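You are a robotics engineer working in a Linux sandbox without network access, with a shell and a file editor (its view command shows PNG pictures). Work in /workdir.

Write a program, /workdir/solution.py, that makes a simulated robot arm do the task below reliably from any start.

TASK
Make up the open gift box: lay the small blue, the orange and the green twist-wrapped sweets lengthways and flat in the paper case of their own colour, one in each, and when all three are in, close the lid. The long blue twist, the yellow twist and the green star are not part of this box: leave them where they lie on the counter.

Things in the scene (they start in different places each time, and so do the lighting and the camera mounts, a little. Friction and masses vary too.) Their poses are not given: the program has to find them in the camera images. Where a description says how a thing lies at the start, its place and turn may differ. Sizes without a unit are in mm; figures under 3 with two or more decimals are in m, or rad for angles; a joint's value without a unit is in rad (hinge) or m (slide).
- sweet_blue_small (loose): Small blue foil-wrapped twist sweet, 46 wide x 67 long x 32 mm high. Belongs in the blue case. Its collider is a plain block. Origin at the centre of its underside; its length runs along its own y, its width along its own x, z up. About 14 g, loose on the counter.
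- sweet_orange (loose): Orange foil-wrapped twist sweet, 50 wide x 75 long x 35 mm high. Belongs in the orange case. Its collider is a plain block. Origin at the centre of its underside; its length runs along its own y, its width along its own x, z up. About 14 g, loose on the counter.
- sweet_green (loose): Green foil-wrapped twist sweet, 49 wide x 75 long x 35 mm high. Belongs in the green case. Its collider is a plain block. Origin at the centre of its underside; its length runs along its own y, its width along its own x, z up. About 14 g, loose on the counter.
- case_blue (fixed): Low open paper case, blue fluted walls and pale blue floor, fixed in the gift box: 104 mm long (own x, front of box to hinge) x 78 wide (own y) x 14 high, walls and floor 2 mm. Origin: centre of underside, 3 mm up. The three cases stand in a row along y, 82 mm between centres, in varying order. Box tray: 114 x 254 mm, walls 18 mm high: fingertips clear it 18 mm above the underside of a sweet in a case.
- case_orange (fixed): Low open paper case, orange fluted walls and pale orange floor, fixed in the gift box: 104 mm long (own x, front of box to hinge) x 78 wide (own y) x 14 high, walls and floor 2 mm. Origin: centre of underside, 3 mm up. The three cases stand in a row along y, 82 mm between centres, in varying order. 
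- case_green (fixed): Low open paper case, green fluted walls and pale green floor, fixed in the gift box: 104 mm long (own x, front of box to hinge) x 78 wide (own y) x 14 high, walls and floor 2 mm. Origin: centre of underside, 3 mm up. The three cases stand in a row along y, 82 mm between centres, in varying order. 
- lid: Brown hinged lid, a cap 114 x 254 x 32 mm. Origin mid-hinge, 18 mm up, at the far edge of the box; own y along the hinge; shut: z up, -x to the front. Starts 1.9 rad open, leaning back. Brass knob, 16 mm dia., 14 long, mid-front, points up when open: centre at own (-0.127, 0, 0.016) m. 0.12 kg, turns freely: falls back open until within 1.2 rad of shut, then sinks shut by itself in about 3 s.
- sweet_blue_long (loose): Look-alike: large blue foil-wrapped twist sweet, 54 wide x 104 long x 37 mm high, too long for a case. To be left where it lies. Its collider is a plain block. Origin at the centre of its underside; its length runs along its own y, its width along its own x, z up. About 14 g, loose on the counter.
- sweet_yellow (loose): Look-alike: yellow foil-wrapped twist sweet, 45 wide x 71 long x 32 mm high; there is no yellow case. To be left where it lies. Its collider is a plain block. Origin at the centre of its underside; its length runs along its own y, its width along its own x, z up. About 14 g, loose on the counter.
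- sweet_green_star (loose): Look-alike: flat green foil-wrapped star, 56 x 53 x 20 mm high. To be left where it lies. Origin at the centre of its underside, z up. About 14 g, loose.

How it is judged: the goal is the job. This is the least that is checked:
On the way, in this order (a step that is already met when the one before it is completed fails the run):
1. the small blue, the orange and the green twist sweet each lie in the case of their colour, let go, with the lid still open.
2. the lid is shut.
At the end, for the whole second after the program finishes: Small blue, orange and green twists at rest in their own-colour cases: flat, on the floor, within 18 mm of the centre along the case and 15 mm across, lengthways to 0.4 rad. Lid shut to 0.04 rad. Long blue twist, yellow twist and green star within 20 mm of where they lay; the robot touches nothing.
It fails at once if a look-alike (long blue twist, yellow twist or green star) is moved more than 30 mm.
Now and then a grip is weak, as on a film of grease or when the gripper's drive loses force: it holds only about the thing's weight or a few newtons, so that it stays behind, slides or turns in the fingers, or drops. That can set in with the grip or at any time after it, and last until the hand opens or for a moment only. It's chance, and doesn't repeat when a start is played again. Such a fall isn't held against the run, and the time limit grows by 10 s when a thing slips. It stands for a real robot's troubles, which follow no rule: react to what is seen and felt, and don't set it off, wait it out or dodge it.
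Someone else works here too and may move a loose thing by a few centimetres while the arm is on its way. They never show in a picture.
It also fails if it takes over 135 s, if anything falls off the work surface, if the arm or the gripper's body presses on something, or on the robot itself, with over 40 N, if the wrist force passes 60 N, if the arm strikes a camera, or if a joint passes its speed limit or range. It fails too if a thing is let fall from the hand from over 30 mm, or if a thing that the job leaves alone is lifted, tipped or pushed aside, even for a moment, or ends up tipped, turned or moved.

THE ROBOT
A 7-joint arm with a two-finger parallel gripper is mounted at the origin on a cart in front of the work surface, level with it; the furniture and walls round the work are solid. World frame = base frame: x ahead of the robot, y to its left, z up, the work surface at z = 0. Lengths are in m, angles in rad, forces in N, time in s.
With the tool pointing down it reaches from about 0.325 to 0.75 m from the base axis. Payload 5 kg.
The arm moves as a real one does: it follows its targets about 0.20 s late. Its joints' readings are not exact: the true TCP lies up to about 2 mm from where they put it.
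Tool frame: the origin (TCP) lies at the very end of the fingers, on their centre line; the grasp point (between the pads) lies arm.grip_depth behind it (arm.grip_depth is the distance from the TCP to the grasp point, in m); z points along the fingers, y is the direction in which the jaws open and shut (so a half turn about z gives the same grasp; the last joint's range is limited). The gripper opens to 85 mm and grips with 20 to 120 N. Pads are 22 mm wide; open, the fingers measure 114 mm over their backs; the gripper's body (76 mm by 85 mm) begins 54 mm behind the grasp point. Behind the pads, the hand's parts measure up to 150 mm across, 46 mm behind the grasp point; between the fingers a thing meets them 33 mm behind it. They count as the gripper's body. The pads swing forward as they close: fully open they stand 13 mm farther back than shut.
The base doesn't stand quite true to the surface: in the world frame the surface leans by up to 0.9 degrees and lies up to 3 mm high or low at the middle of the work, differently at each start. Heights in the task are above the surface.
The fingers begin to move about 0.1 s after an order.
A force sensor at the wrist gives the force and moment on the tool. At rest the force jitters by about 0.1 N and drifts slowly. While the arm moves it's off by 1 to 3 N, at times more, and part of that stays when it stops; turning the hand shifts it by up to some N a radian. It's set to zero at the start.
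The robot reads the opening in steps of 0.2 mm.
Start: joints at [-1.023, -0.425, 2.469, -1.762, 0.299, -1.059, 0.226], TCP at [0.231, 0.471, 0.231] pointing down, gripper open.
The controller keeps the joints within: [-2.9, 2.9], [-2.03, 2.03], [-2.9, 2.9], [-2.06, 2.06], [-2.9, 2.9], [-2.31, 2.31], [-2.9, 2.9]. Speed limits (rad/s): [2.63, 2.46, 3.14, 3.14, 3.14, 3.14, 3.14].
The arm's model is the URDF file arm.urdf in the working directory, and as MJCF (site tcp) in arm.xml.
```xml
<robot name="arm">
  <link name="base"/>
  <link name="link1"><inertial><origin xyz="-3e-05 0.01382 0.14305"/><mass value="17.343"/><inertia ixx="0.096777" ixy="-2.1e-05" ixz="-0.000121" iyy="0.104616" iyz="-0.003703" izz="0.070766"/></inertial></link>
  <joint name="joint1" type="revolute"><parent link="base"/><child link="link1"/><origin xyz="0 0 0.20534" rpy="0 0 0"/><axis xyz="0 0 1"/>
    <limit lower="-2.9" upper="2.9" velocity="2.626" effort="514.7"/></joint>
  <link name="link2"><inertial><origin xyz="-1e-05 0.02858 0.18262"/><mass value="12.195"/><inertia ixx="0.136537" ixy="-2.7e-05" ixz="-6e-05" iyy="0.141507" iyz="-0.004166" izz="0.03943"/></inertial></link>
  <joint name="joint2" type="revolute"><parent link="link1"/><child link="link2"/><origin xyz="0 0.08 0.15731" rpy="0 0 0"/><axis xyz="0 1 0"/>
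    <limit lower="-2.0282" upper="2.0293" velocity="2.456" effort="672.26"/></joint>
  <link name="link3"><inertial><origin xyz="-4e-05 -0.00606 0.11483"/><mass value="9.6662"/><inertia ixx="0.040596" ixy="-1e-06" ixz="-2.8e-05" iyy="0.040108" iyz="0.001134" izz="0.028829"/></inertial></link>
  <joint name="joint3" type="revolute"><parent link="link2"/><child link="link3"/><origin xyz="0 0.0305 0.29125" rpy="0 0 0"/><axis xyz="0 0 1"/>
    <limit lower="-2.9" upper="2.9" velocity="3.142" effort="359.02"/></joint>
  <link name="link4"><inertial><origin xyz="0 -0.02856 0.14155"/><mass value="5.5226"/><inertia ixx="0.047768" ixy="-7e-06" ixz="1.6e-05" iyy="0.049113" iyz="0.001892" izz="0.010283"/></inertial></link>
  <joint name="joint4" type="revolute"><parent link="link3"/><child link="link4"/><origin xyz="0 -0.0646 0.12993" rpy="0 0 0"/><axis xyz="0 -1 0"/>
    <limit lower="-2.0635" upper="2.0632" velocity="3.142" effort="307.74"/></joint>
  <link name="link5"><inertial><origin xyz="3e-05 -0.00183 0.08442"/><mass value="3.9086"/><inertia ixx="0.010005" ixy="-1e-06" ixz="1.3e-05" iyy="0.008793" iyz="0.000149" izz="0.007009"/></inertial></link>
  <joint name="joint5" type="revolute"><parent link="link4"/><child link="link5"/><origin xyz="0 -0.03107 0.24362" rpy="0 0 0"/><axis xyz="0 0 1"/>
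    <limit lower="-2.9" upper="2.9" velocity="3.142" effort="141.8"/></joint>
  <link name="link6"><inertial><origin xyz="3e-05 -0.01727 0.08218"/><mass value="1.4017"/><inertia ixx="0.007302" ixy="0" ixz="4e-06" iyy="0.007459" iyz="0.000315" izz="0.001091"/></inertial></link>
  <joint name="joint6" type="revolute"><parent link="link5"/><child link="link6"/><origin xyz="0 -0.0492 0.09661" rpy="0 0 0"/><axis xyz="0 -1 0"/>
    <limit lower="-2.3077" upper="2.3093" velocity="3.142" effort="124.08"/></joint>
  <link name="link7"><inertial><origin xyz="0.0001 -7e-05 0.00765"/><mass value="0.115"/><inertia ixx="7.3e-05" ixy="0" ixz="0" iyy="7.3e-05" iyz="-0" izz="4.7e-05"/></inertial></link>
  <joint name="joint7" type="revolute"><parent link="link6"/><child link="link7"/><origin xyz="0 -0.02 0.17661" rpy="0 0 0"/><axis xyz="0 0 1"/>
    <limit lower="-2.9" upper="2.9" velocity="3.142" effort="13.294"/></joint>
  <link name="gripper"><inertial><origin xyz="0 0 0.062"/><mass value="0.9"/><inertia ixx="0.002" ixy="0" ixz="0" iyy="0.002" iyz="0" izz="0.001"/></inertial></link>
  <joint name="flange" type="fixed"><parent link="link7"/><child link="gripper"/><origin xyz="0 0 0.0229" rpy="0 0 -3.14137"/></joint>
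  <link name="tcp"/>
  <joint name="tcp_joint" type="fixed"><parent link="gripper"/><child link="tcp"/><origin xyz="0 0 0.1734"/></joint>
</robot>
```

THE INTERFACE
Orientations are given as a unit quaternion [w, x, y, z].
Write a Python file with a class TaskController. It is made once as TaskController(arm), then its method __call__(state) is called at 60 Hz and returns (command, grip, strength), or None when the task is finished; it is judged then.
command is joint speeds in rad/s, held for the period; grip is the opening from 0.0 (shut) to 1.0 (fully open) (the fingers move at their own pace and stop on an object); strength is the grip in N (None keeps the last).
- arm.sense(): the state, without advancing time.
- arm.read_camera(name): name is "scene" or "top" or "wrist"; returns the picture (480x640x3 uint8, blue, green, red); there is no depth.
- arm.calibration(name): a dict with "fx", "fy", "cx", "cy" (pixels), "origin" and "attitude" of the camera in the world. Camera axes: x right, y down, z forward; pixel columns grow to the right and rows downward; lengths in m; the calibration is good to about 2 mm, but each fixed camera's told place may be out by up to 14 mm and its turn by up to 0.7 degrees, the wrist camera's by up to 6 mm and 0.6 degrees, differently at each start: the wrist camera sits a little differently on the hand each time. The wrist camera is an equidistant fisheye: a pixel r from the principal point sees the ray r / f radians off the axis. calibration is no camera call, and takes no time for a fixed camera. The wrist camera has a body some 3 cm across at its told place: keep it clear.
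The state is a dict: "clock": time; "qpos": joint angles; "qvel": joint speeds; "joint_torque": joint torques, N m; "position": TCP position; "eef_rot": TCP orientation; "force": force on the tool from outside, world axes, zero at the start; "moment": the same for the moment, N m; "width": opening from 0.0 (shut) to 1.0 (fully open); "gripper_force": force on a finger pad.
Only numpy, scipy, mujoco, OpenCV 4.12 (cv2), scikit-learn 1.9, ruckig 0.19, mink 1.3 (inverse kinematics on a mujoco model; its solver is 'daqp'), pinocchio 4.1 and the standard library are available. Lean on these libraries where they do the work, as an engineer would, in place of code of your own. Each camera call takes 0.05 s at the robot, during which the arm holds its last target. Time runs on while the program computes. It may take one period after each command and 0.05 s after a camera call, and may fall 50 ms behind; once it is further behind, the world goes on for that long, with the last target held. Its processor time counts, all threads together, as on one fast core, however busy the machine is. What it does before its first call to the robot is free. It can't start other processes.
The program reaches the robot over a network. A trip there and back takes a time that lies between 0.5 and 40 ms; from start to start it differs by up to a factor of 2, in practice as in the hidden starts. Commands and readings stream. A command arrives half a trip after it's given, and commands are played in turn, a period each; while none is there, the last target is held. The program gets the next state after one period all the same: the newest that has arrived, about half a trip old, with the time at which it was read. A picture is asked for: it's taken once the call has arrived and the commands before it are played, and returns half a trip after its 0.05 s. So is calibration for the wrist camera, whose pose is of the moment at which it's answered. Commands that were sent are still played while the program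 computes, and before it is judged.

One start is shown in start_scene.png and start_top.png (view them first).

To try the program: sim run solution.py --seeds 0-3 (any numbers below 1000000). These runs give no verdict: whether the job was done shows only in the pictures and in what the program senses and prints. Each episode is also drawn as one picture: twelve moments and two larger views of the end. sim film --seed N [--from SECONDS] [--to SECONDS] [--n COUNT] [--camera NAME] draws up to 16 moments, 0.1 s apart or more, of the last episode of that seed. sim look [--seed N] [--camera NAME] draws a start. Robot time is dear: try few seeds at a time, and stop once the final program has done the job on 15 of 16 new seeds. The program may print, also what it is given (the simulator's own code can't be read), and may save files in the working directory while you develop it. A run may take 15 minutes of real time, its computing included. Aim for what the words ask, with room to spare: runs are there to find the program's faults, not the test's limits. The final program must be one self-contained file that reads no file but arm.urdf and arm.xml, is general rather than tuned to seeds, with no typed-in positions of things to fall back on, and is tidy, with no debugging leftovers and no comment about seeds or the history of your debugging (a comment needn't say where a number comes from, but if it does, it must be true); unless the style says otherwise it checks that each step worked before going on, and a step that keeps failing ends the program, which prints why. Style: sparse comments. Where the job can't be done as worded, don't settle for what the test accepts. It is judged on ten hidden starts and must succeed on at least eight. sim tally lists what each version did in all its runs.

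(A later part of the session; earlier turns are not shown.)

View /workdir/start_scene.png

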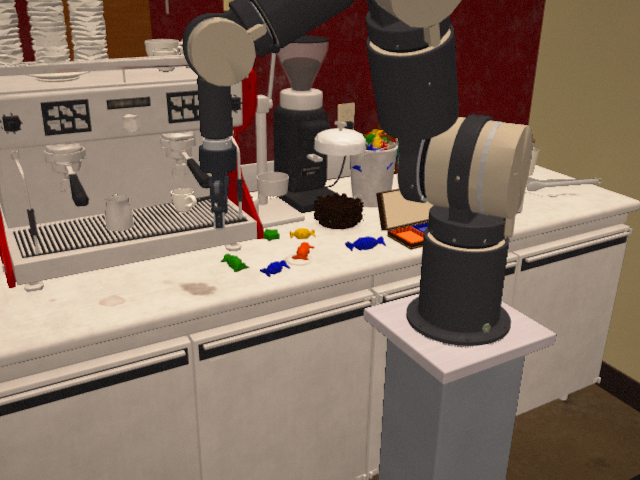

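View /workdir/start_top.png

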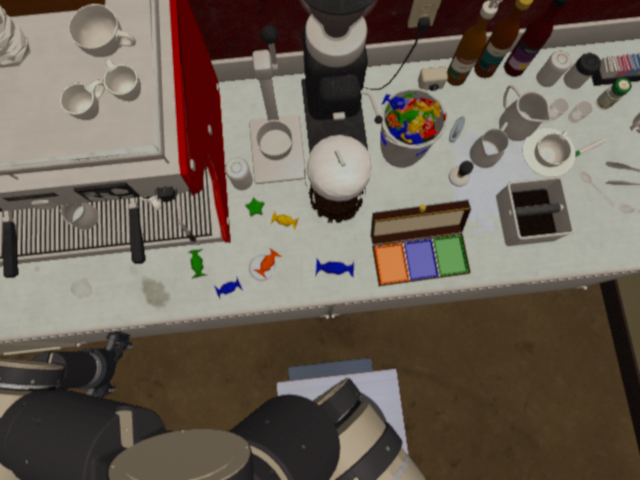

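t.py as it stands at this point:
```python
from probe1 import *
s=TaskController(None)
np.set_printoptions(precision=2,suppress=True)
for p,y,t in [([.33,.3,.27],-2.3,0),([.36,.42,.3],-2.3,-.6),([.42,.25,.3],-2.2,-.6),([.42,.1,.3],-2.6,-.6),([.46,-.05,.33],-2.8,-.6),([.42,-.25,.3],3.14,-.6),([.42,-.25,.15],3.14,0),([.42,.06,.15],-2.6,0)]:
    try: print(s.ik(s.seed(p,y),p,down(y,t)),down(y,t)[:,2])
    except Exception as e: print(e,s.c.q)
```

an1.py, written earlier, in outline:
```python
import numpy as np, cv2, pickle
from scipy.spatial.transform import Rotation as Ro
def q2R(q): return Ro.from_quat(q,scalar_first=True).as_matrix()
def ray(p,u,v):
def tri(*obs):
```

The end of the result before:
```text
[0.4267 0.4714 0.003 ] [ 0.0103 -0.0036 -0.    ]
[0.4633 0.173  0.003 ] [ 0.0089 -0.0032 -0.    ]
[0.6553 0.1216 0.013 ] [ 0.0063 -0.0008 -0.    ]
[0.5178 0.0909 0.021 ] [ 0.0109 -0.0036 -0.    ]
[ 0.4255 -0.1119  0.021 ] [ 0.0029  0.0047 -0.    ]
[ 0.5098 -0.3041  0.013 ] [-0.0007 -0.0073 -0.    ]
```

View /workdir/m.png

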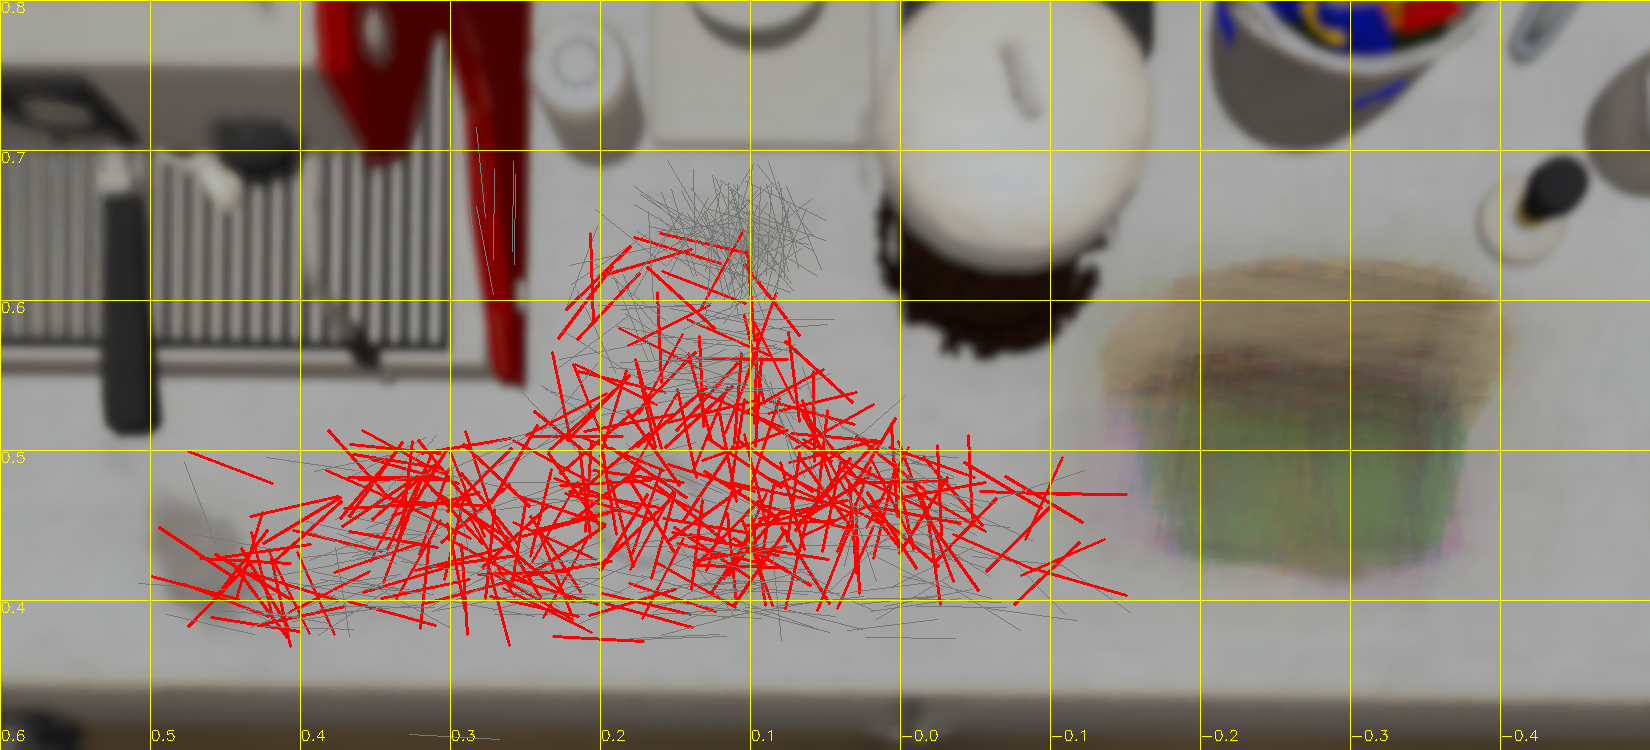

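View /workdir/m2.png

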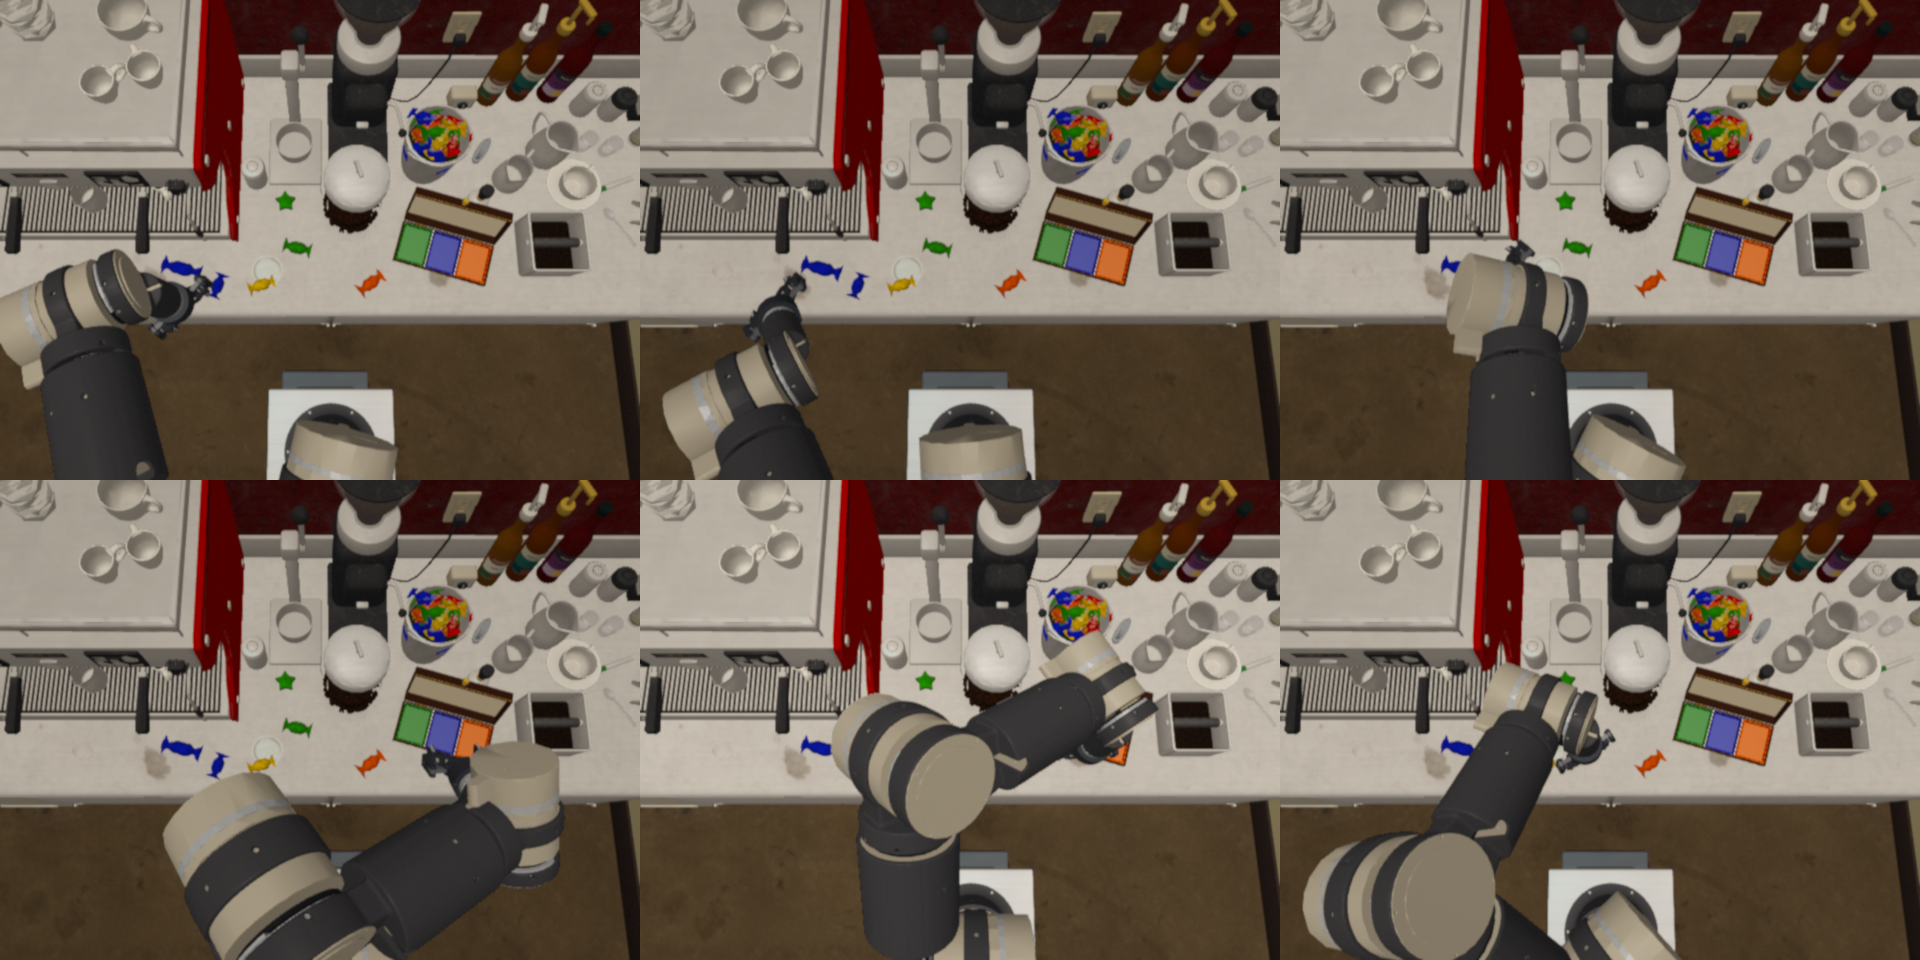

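```bash
cd /workdir; cat core0.py > probe2.py; cat >> probe2.py <<'E'
def look(az,el):
    z=np.array([np.cos(az)*np.cos(el),np.sin(az)*np.cos(el),np.sin(el)]);y=np.cross(z,[0,0,1]);y/=np.linalg.norm(y)
    return np.c_[np.cross(y,z),y,z]
POSES=[([.30,.42,.42],.1,-.5),([.36,.30,.42],.3,-.3),([.45,.10,.42],1.0,-.3),([.5,.05,.36],1.1,-.7),([.42,.05,.3],-.5,-.6),([.42,-.2,.28],0,-.6)]
class TaskController(Base):
    name='p2'
    def plan(s):
        q=np.array([1.3,.3,-.9,-1.7,.5,-.3,0]);Q=[]
        for p,az,el in POSES: q=s.ik(q,p,look(az,el));Q.append(q)
        return Q
    def run(s):
        for q in s.plan():
            yield from s.follow([s.q,q],.5);yield from s.snap(('wrist','scene','top'))
E
cat > t.py <<'E'
from probe2 import *
np.set_printoptions(precision=2,suppress=True)
s=TaskController(None);q=np.array([1.3,.3,-.9,-1.7,.5,-.3,0])
from scipy.optimize import least_squares
lo,hi=s.m.jnt_range.T
for p,az,el in POSES:
    R=look(az,el)
    def f(x):
        a,b=s.fk(x);return np.r_[a-p,.3*Ro.from_matrix(b@R.T).as_rotvec(),.003*(x-q)]
    r=least_squares(f,q,bounds=(lo+.05,hi-.05));q=r.x;print(q.tolist().__repr__()[:0],q,r.fun[:6],s.c.data.xpos[6])
E
python t.py
```

```text
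 [ 2.26  1.34 -1.58 -1.63  0.59 -0.7   0.89] [ 0. -0.  0. -0.  0.  0.] [-0.03  0.4   0.59]
 [ 2.19  1.3  -1.72 -2.01  1.54 -0.37 -0.31] [ 0.    0.01  0.01 -0.01  0.01 -0.01] [0.02 0.24 0.56]
 [ 2.   -0.38 -1.86 -1.86  1.16 -0.69 -1.8 ] [ 0.  0.  0. -0.  0. -0.] [ 0.26 -0.2   0.55]
 [ 2.46 -0.32 -2.18 -1.65  0.57 -0.81 -1.22] [-0. -0. -0.  0. -0. -0.] [ 0.37 -0.19  0.61]
 [ 1.57  1.5  -1.68 -2.01  1.39 -0.67  0.09] [ 0.  0.  0. -0.  0. -0.] [0.16 0.22 0.51]
 [-0.23  0.85 -1.27 -2.01  1.8  -1.58 -2.2 ] [ 0.   -0.    0.    0.    0.01  0.01] [ 0.13 -0.22  0.51]
```

```bash
cd /workdir; cat core0.py > probe2.py; cat >> probe2.py <<'E'
POSES=[([.30,.45,.52],.1,.8),([.42,.27,.52],.4,.8),([.55,.08,.52],1.2,.7),([.52,.12,.3],1.1,.5),([.46,-.1,.3],0,.5)]
class TaskController(Base):
    name='p2'
    def run(s):
        for p,y,t in POSES:
            yield from s.jmove(p,y,t);yield from s.snap(('wrist','scene','top'))
E
cat > t.py <<'E'
from probe2 import *
np.set_printoptions(precision=2,suppress=True)
s=TaskController(None);q0=np.array([-1.023, -0.425, 2.469, -1.762, 0.299, -1.059, 0.226])
for p,y,t in POSES:
    q=s.ik(s.seed(p,y),p,down(y,t));print(q,down(y,t)[:,2],s.c.data.xpos[6])
    for u in (.25,.5,.75): print('     ',s.fk(q0+(q-q0)*u)[0],s.c.data.xpos[6])
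    q0=q
E
python t.py
```

```text
[ 2.09  0.56 -0.9  -1.28 -0.34 -1.21  1.32] [ 0.71  0.07 -0.7 ] [0.02 0.43 0.77]
      [0.22 0.56 0.43] [0.16 0.43 0.77]
      [0.24 0.55 0.44] [0.19 0.4  0.78]
      [0.28 0.49 0.37] [0.17 0.43 0.72]
Traceback (most recent call last):
  File "/workdir/t.py", line 5, in <module>
    q=s.ik(s.seed(p,y),p,down(y,t));print(q,down(y,t)[:,2],s.c.data.xpos[6])
  File "/workdir/probe2.py", line 19, in ik
    raise Exception('ik')
Exception: ik
```

```bash
cd /workdir; sed -i 's/^POSES=.*/POSES=[([.30,.45,.52],.1,.8),([.45,.35,.62],.1,.7),([.62,.08,.55],1.2,.7),([.54,.1,.3],1.1,.45),([.48,-.15,.3],0,.35)]/' probe2.py; python t.py
```

```text
[ 2.09  0.56 -0.9  -1.28 -0.34 -1.21  1.32] [ 0.71  0.07 -0.7 ] [0.02 0.43 0.77]
      [0.22 0.56 0.43] [0.16 0.43 0.77]
      [0.24 0.55 0.44] [0.19 0.4  0.78]
      [0.28 0.49 0.37] [0.17 0.43 0.72]
[ 1.53  0.5  -0.9  -0.9  -0.05 -1.36  0.71] [ 0.64  0.06 -0.76] [0.2  0.34 0.9 ]
      [0.34 0.43 0.54] [0.07 0.42 0.8 ]
      [0.38 0.41 0.56] [0.12 0.4  0.83]
      [0.42 0.38 0.59] [0.16 0.37 0.86]
[-0.1   0.81 -0.9  -0.33  1.5  -1.98 -1.23] [ 0.23  0.6  -0.76] [ 0.53 -0.13  0.85]
      [0.5  0.29 0.56] [0.32 0.28 0.89]
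      [0.54 0.24 0.53] [0.43 0.18 0.88]
      [0.59 0.18 0.53] [0.5  0.04 0.87]
[ 0.44  0.75 -0.9  -1.24  1.03 -1.4  -1.59] [ 0.2   0.39 -0.9 ] [ 0.47 -0.03  0.64]
      [0.63 0.09 0.5 ] [ 0.53 -0.11  0.8 ]
      [0.63 0.1  0.44] [ 0.52 -0.09  0.75]
      [0.6  0.1  0.37] [ 0.51 -0.06  0.7 ]
[ 0.31  0.55 -0.9  -1.51  0.68 -1.02 -0.74] [ 0.34  0.   -0.94] [ 0.36 -0.14  0.65]
      [0.53 0.03 0.3 ] [ 0.45 -0.06  0.65]
      [ 0.52 -0.03  0.3 ] [ 0.42 -0.09  0.65]
      [ 0.5  -0.09  0.3 ] [ 0.39 -0.11  0.65]
```

```bash
cd /workdir; sed -i 's/\[.54,.1,.3\],1.1,.45/[.52,.1,.38],1.1,.45/; s/\[.48,-.15,.3\]/[.47,-.15,.38]/' probe2.py; python t.py >/dev/null && sim run probe2.py --seeds 0;  python -c "
import pickle,cv2,numpy as np
log,pics=pickle.load(open('d/p2_0.pkl','rb'))
w=[p[1] for p in pics if p[0]=='wrist']+[pics[10][1]]
cv2.imwrite('m.png',np.vstack([np.hstack(w[i:i+3]) for i in (0,3)]))"
```

View /workdir/m.png

```text
seed 0: ran (13.12 s)
  peaks (forces smoothed over 0.04 s; joint_speed as a share of its limit): {'wrist_N': 1.31, 'joint_speed': 0.5}
seed 0 drawn, picture: /workdir/pics/film_5_0.png
1 run
```

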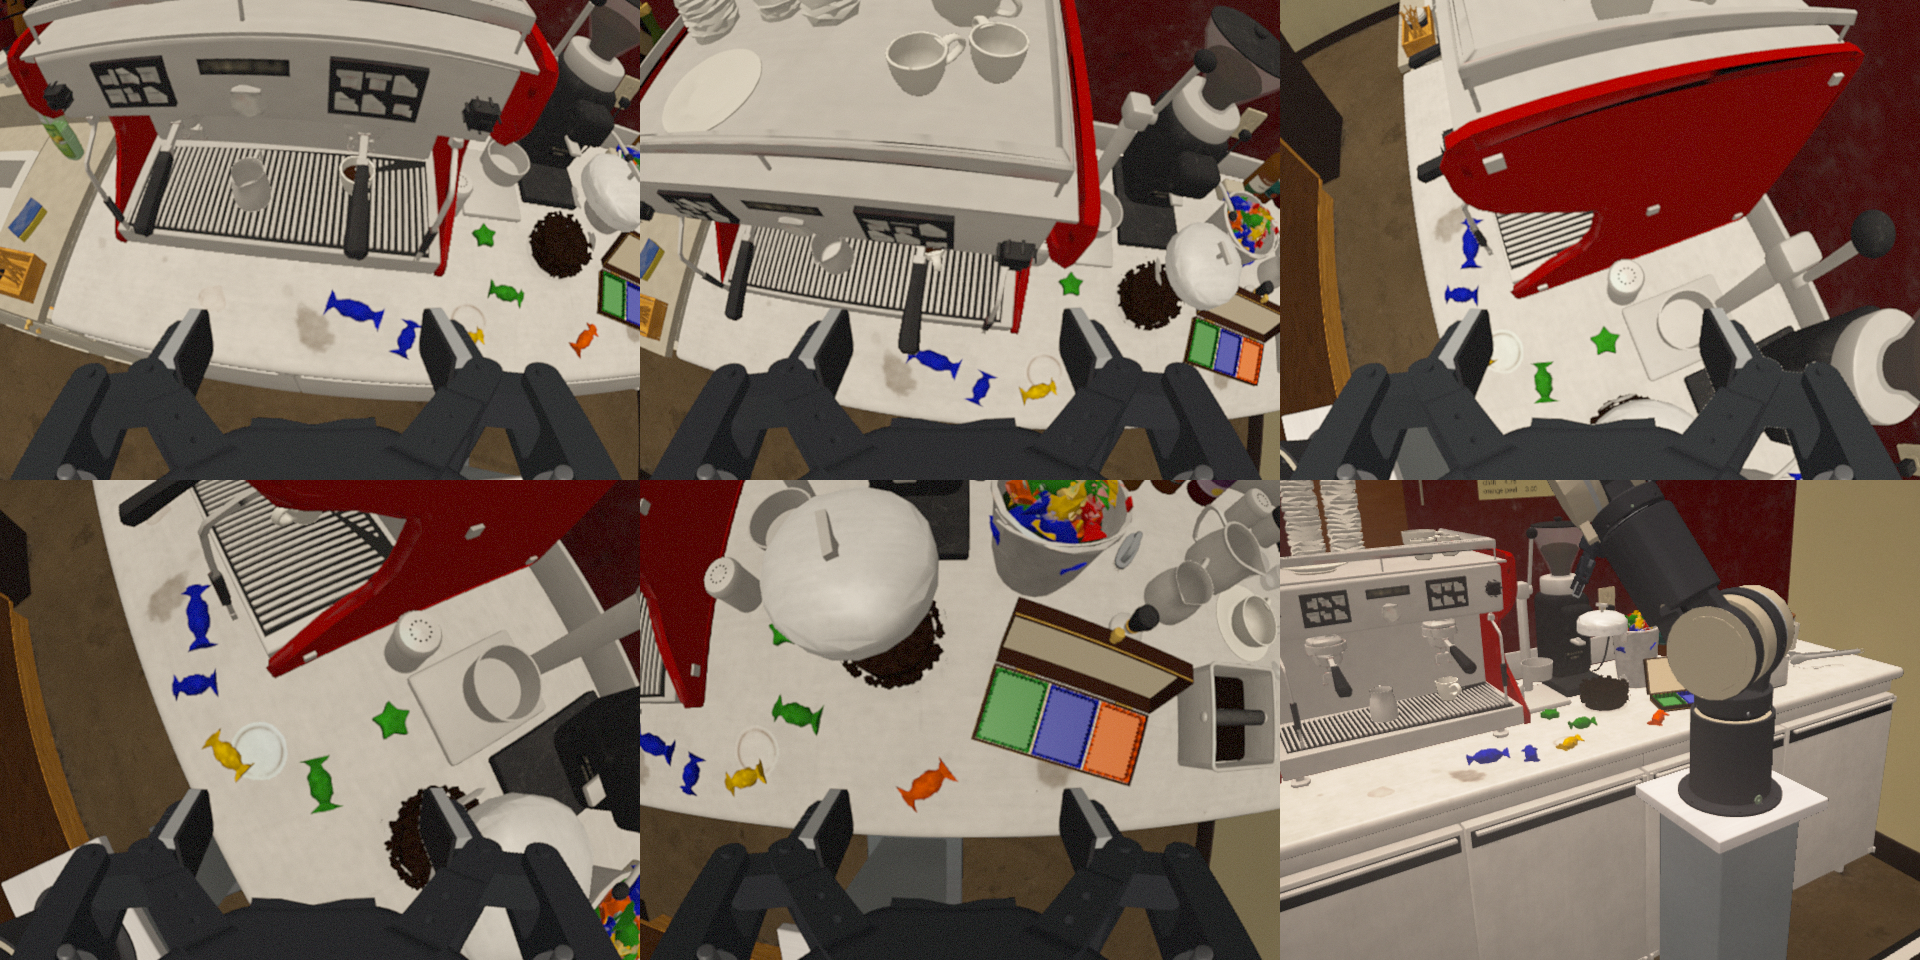

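```bash
cd /workdir; cat > an3.py <<'E'
from an1 import *
l2,p2=pickle.load(open('d/p2_0.pkl','rb'))
V=[p for p in p2 if p[0]=='wrist']
if __name__=='__main__':
  print('knob',tri((V[0],482,115),(V[1],377,254)))
  print('top plate corner',tri((V[0],532,70),(V[1],440,222),(V[2],185,92)))
  print('keypad tr',tri((V[0],430,66),(V[1],315,216)),'br',tri((V[0],415,123),(V[1],310,248)))
  print('rail corner',tri((V[1],433,175),(V[2],180,22)))
  print('handle tip',tri((V[0],355,250),(V[1],270,345),(V[2],143,175),(V[3],128,37),(W[3],395,355)))
  print('handle root',tri((V[0],362,168),(V[1],277,265),(W[3],283,397)))
  print('wand tip',tri((V[3],234,138),(W[3],272,201),(W[4],434,256)))
  print('wand bend',tri((V[3],203,48),(V[0],452,170),(W[3],240,410)))
  print('panel tip bottom',tri((V[0],440,275),(V[1],377,333),(V[2],236,298),(V[3],275,196),(W[4],378,193)))
  print('panel',[pl(V[2],u,v,1,.25) for u,v in((168,155),(180,190),(230,207),(315,210),(185,115),(310,245),(250,283))])
  print('studs',tri((V[2],215,164),(V[0],538,88)),tri((V[3],310,178),(W[4],348,233)))
  print('tray corner',tri((V[3],265,152),(W[3],238,176),(V[1],361,320)))
  print('tray front',tri((V[3],262,170),(W[3],228,150)))
  print('jar knob',tri((V[4],186,55),(V[1],586,255),(W[5],238,385)))
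  print('jar rim',[pl(V[4],u,v,2,.26) for u,v in((122,100),(298,90),(210,180))])
  print('tamper',tri((V[4],505,138),(T[0],486,191)))
  print('knock',[pl(V[4],u,v,2,.1) for u,v in((565,184),(572,290))])
  print('lever ball',tri((V[1],565,60),(V[2],593,233)),'cup',tri((V[2],405,320),(V[3],502,205)))
  print('lid knob',tri((V[4],478,156),(W[6],236,251)))
  print('box corner',pl(V[4],333,260,2,.02),pl(V[4],490,304,2,.02),pl(V[4],357,185,2,.02))
E
python an3.py
```

```text
knob [0.55   0.3003 0.4207]
top plate corner [0.5675 0.2658 0.4954]
keypad tr [0.5665 0.365  0.4614] br [0.5608 0.3692 0.3867]
rail corner [0.5838 0.2825 0.5572]
handle tip [0.4598 0.4186 0.2612]
handle root [0.5738 0.418  0.2839]
wand tip [0.5138 0.307  0.1411]
wand bend [0.5327 0.3071 0.3238]
panel tip bottom [0.5246 0.2458 0.0602]
panel [array([0.5563, 0.25  , 0.4756]), array([0.5487, 0.25  , 0.4229]), array([0.5845, 0.25  , 0.3618]), array([0.6796, 0.25  , 0.2856]), array([0.5826, 0.25  , 0.5117]), array([0.6694, 0.25  , 0.1728]), array([0.5569, 0.25  , 0.0953])]
studs [0.5855 0.237  0.4517] [0.5755 0.2322 0.0982]
tray corner [0.5391 0.2847 0.1098]
tray front [0.5279 0.262  0.1058]
jar knob [ 0.6225 -0.0574  0.3215]
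jar rim [array([0.6255, 0.0231, 0.26  ]), array([ 0.6224, -0.1351,  0.26  ]), array([ 0.5488, -0.0672,  0.26  ])]
tamper [ 0.6665 -0.4271  0.048 ]
knock [array([ 0.5852, -0.4936,  0.1   ]), array([ 0.4374, -0.5024,  0.1   ])]
lever ball [0.8148 0.0597 0.5126] cup [0.7693 0.0912 0.1282]
lid knob [ 0.6041 -0.3372  0.1401]
box corner [ 0.4822 -0.1699  0.02  ] [ 0.414  -0.4063  0.02  ] [ 0.5876 -0.2038  0.02  ]
```

```bash
cd /workdir; cat > an4.py <<'E'
from an3 import *
import mujoco
m=mujoco.MjModel.from_xml_path('arm.xml');d=mujoco.MjData(m)
G=[('link2',(0,.03,.1),(0,.03,.29),.088),('link3',(0,-.13,.13),(0,.09,.13),.088),('link4',(0,-.03,.08),(0,-.031,.25),.07),
('link5',(0,0,0),(0,0,.06),.06),('link5',(0,-.1,.0966),(0,.068,.0966),.066),('link6',(0,-.02,.05),(0,-.02,.18),.04),('gripper',(0,0,-.02),(0,0,.1),.043)]
def proj(c,P):
    P=(P-c['origin'])@q2R(c['attitude']);return np.c_[P[:,0]/P[:,2]*c['fx']+c['cx'],P[:,1]/P[:,2]*c['fy']+c['cy']]
out=[]
for p in (T[1],T[3],T[8],T[7],S[0],S[1]):
    im=cv2.resize(p[1],None,fx=1.5,fy=1.5);d.qpos[:]=p[3]['qpos'];mujoco.mj_kinematics(m,d)
    for b,a,e,r in G:
        B=d.body(b);R=B.xmat.reshape(3,3);a,e=np.array(a),np.array(e);ax=(e-a)/np.linalg.norm(e-a);u=np.array([1,0,0]);v=np.cross(ax,u);t=np.linspace(0,6.28,40)[:,None]
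        ring=r*(np.cos(t)*u+np.sin(t)*v);P=np.r_[a+ring,e+ring]@R.T+B.xpos
        cv2.polylines(im,[cv2.convexHull((proj(p[2],P)*1.5).astype('i4'))],True,(0,255,0))
    out.append(im)
cv2.imwrite('m.png',np.vstack([np.hstack(out[i:i+2]) for i in (0,2,4)]))
E
python an4.py
```

View /workdir/m.png

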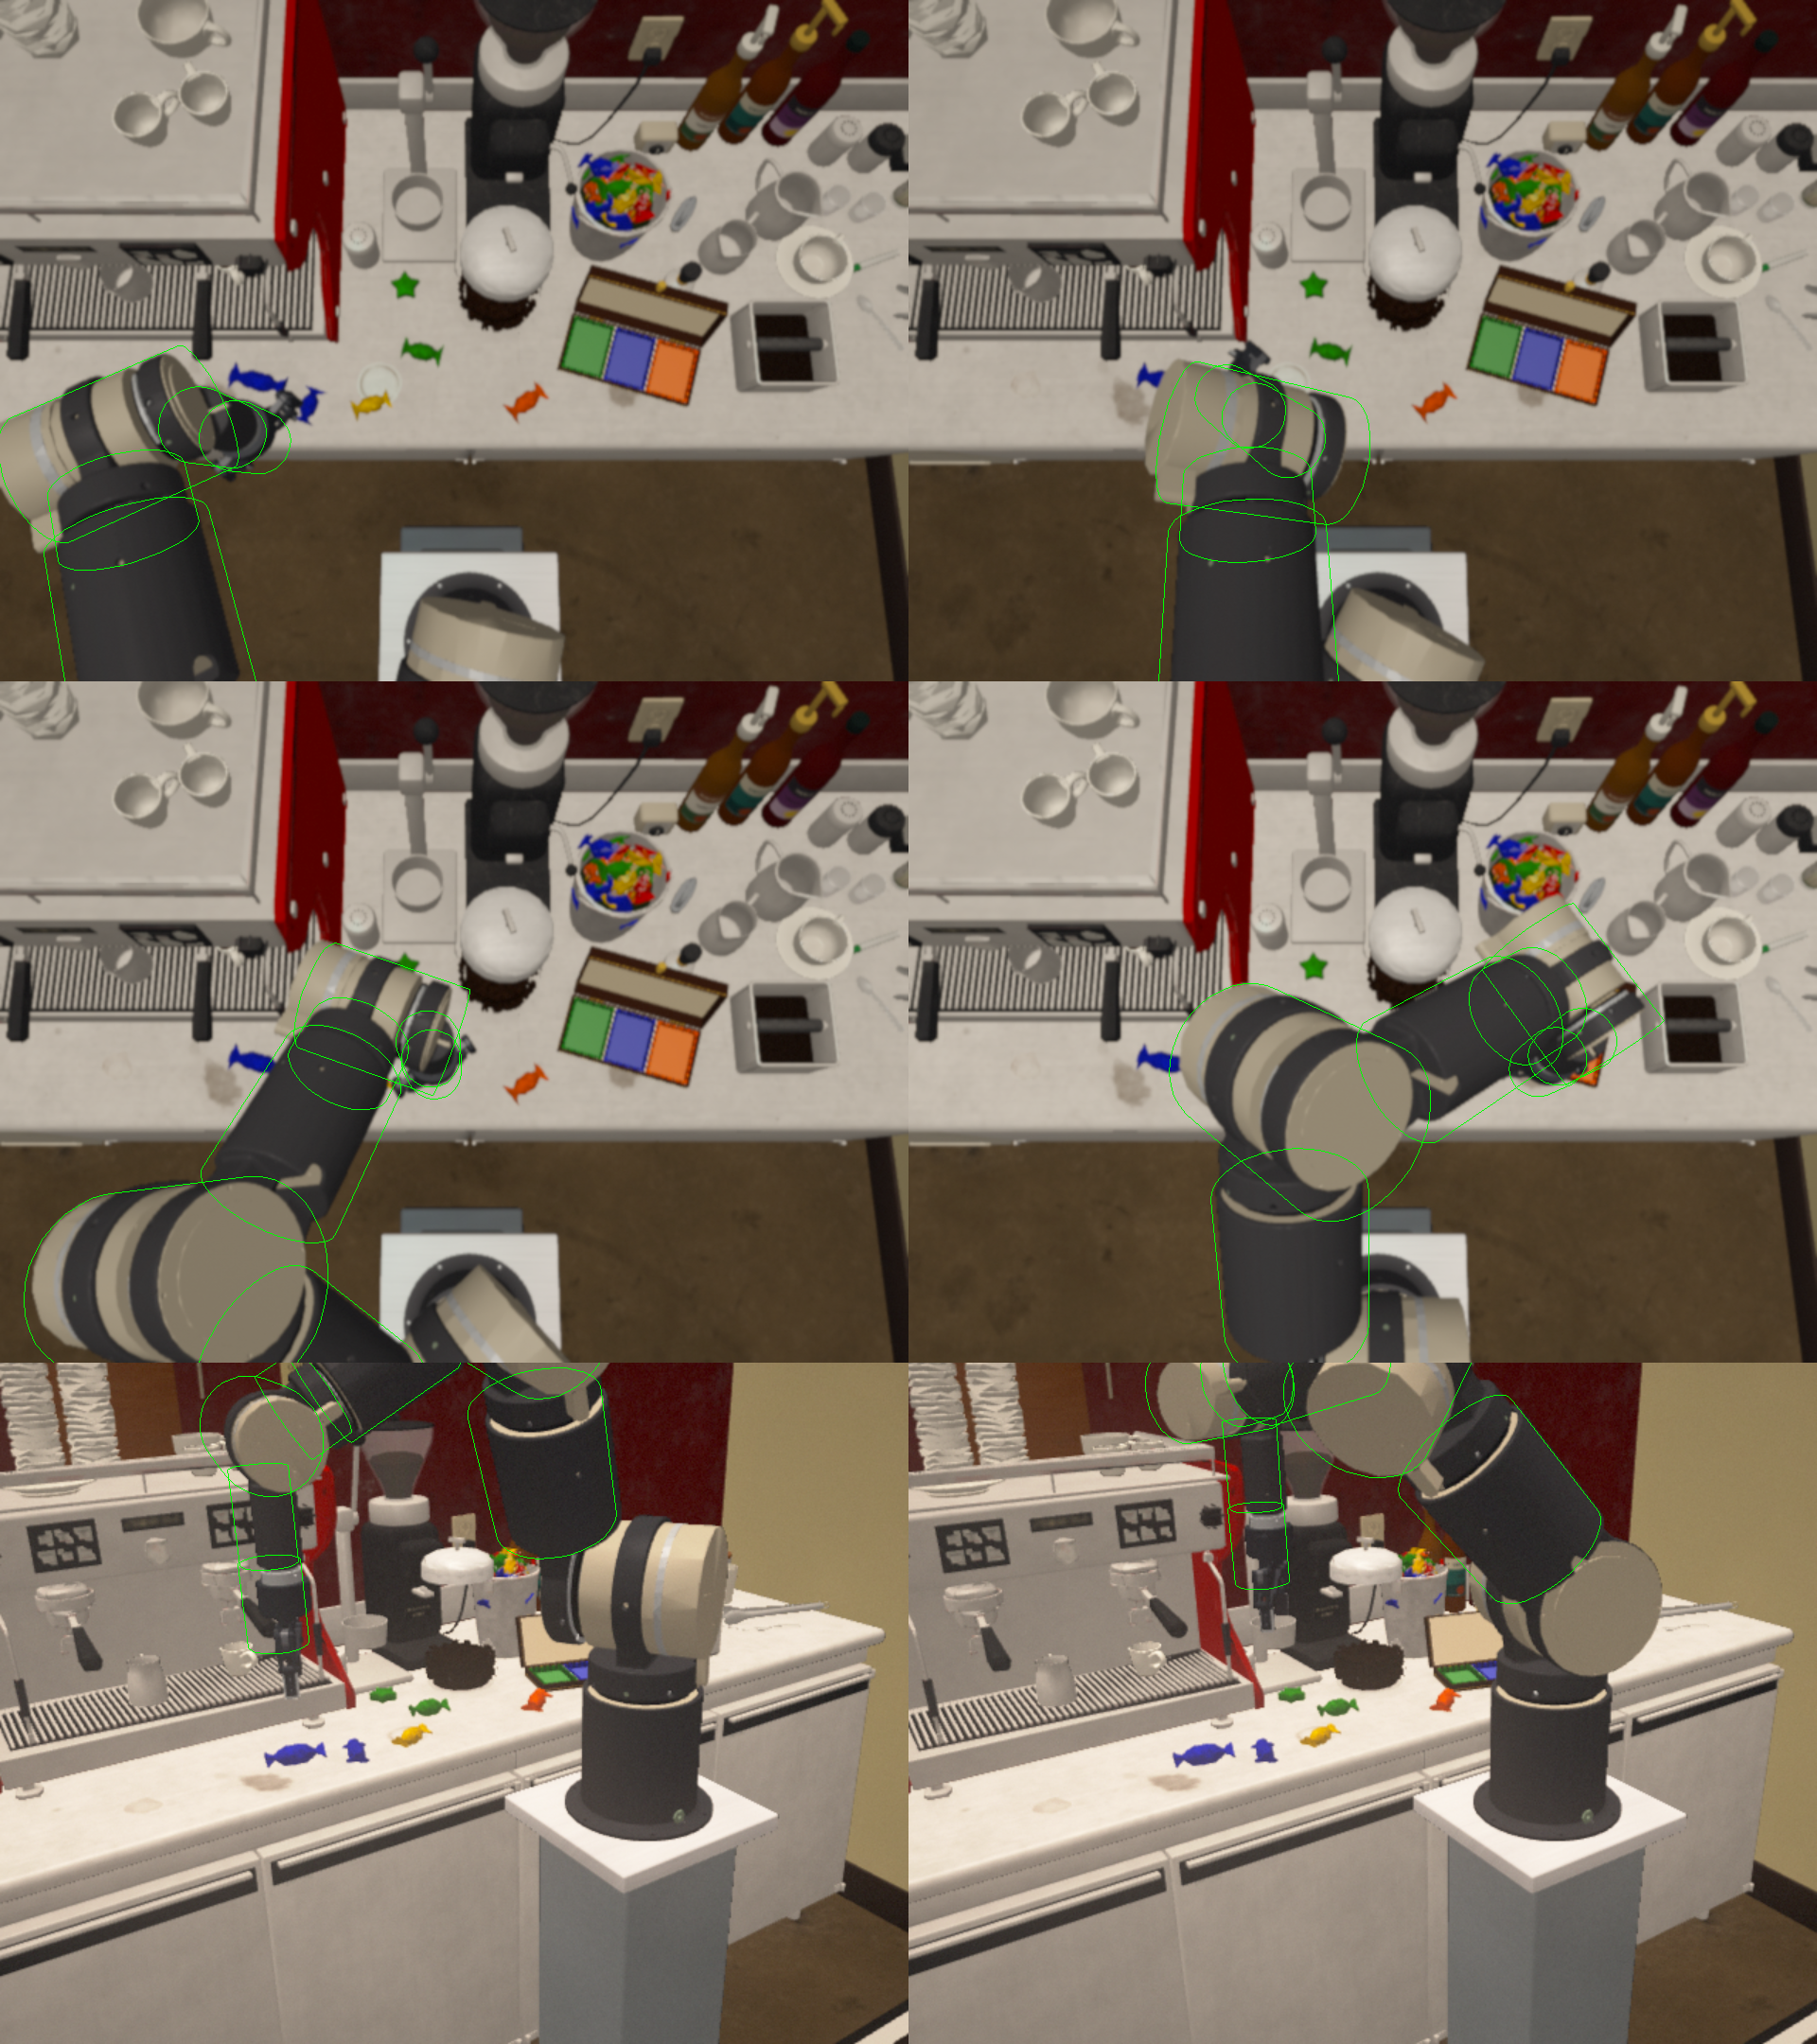

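```bash
cd /workdir; python -c "import mujoco;print(mujoco.__version__)"; for s in 100 102 104 106 110 113 115 116 122 125 133 138; do f=$(sim look --seed $s --camera wrist | awk '{print $2}'); mv $f L/wrist_$s.png; done; python -c "
import cv2,numpy as np,glob
im=[cv2.imread(f)[:,160:] for f in sorted(glob.glob('L/wrist_*'))]
cv2.imwrite('m.png',np.vstack([np.hstack(im[i:i+4]) for i in range(0,12,4)]))"
```

View /workdir/m.png

```text
3.10.0
```

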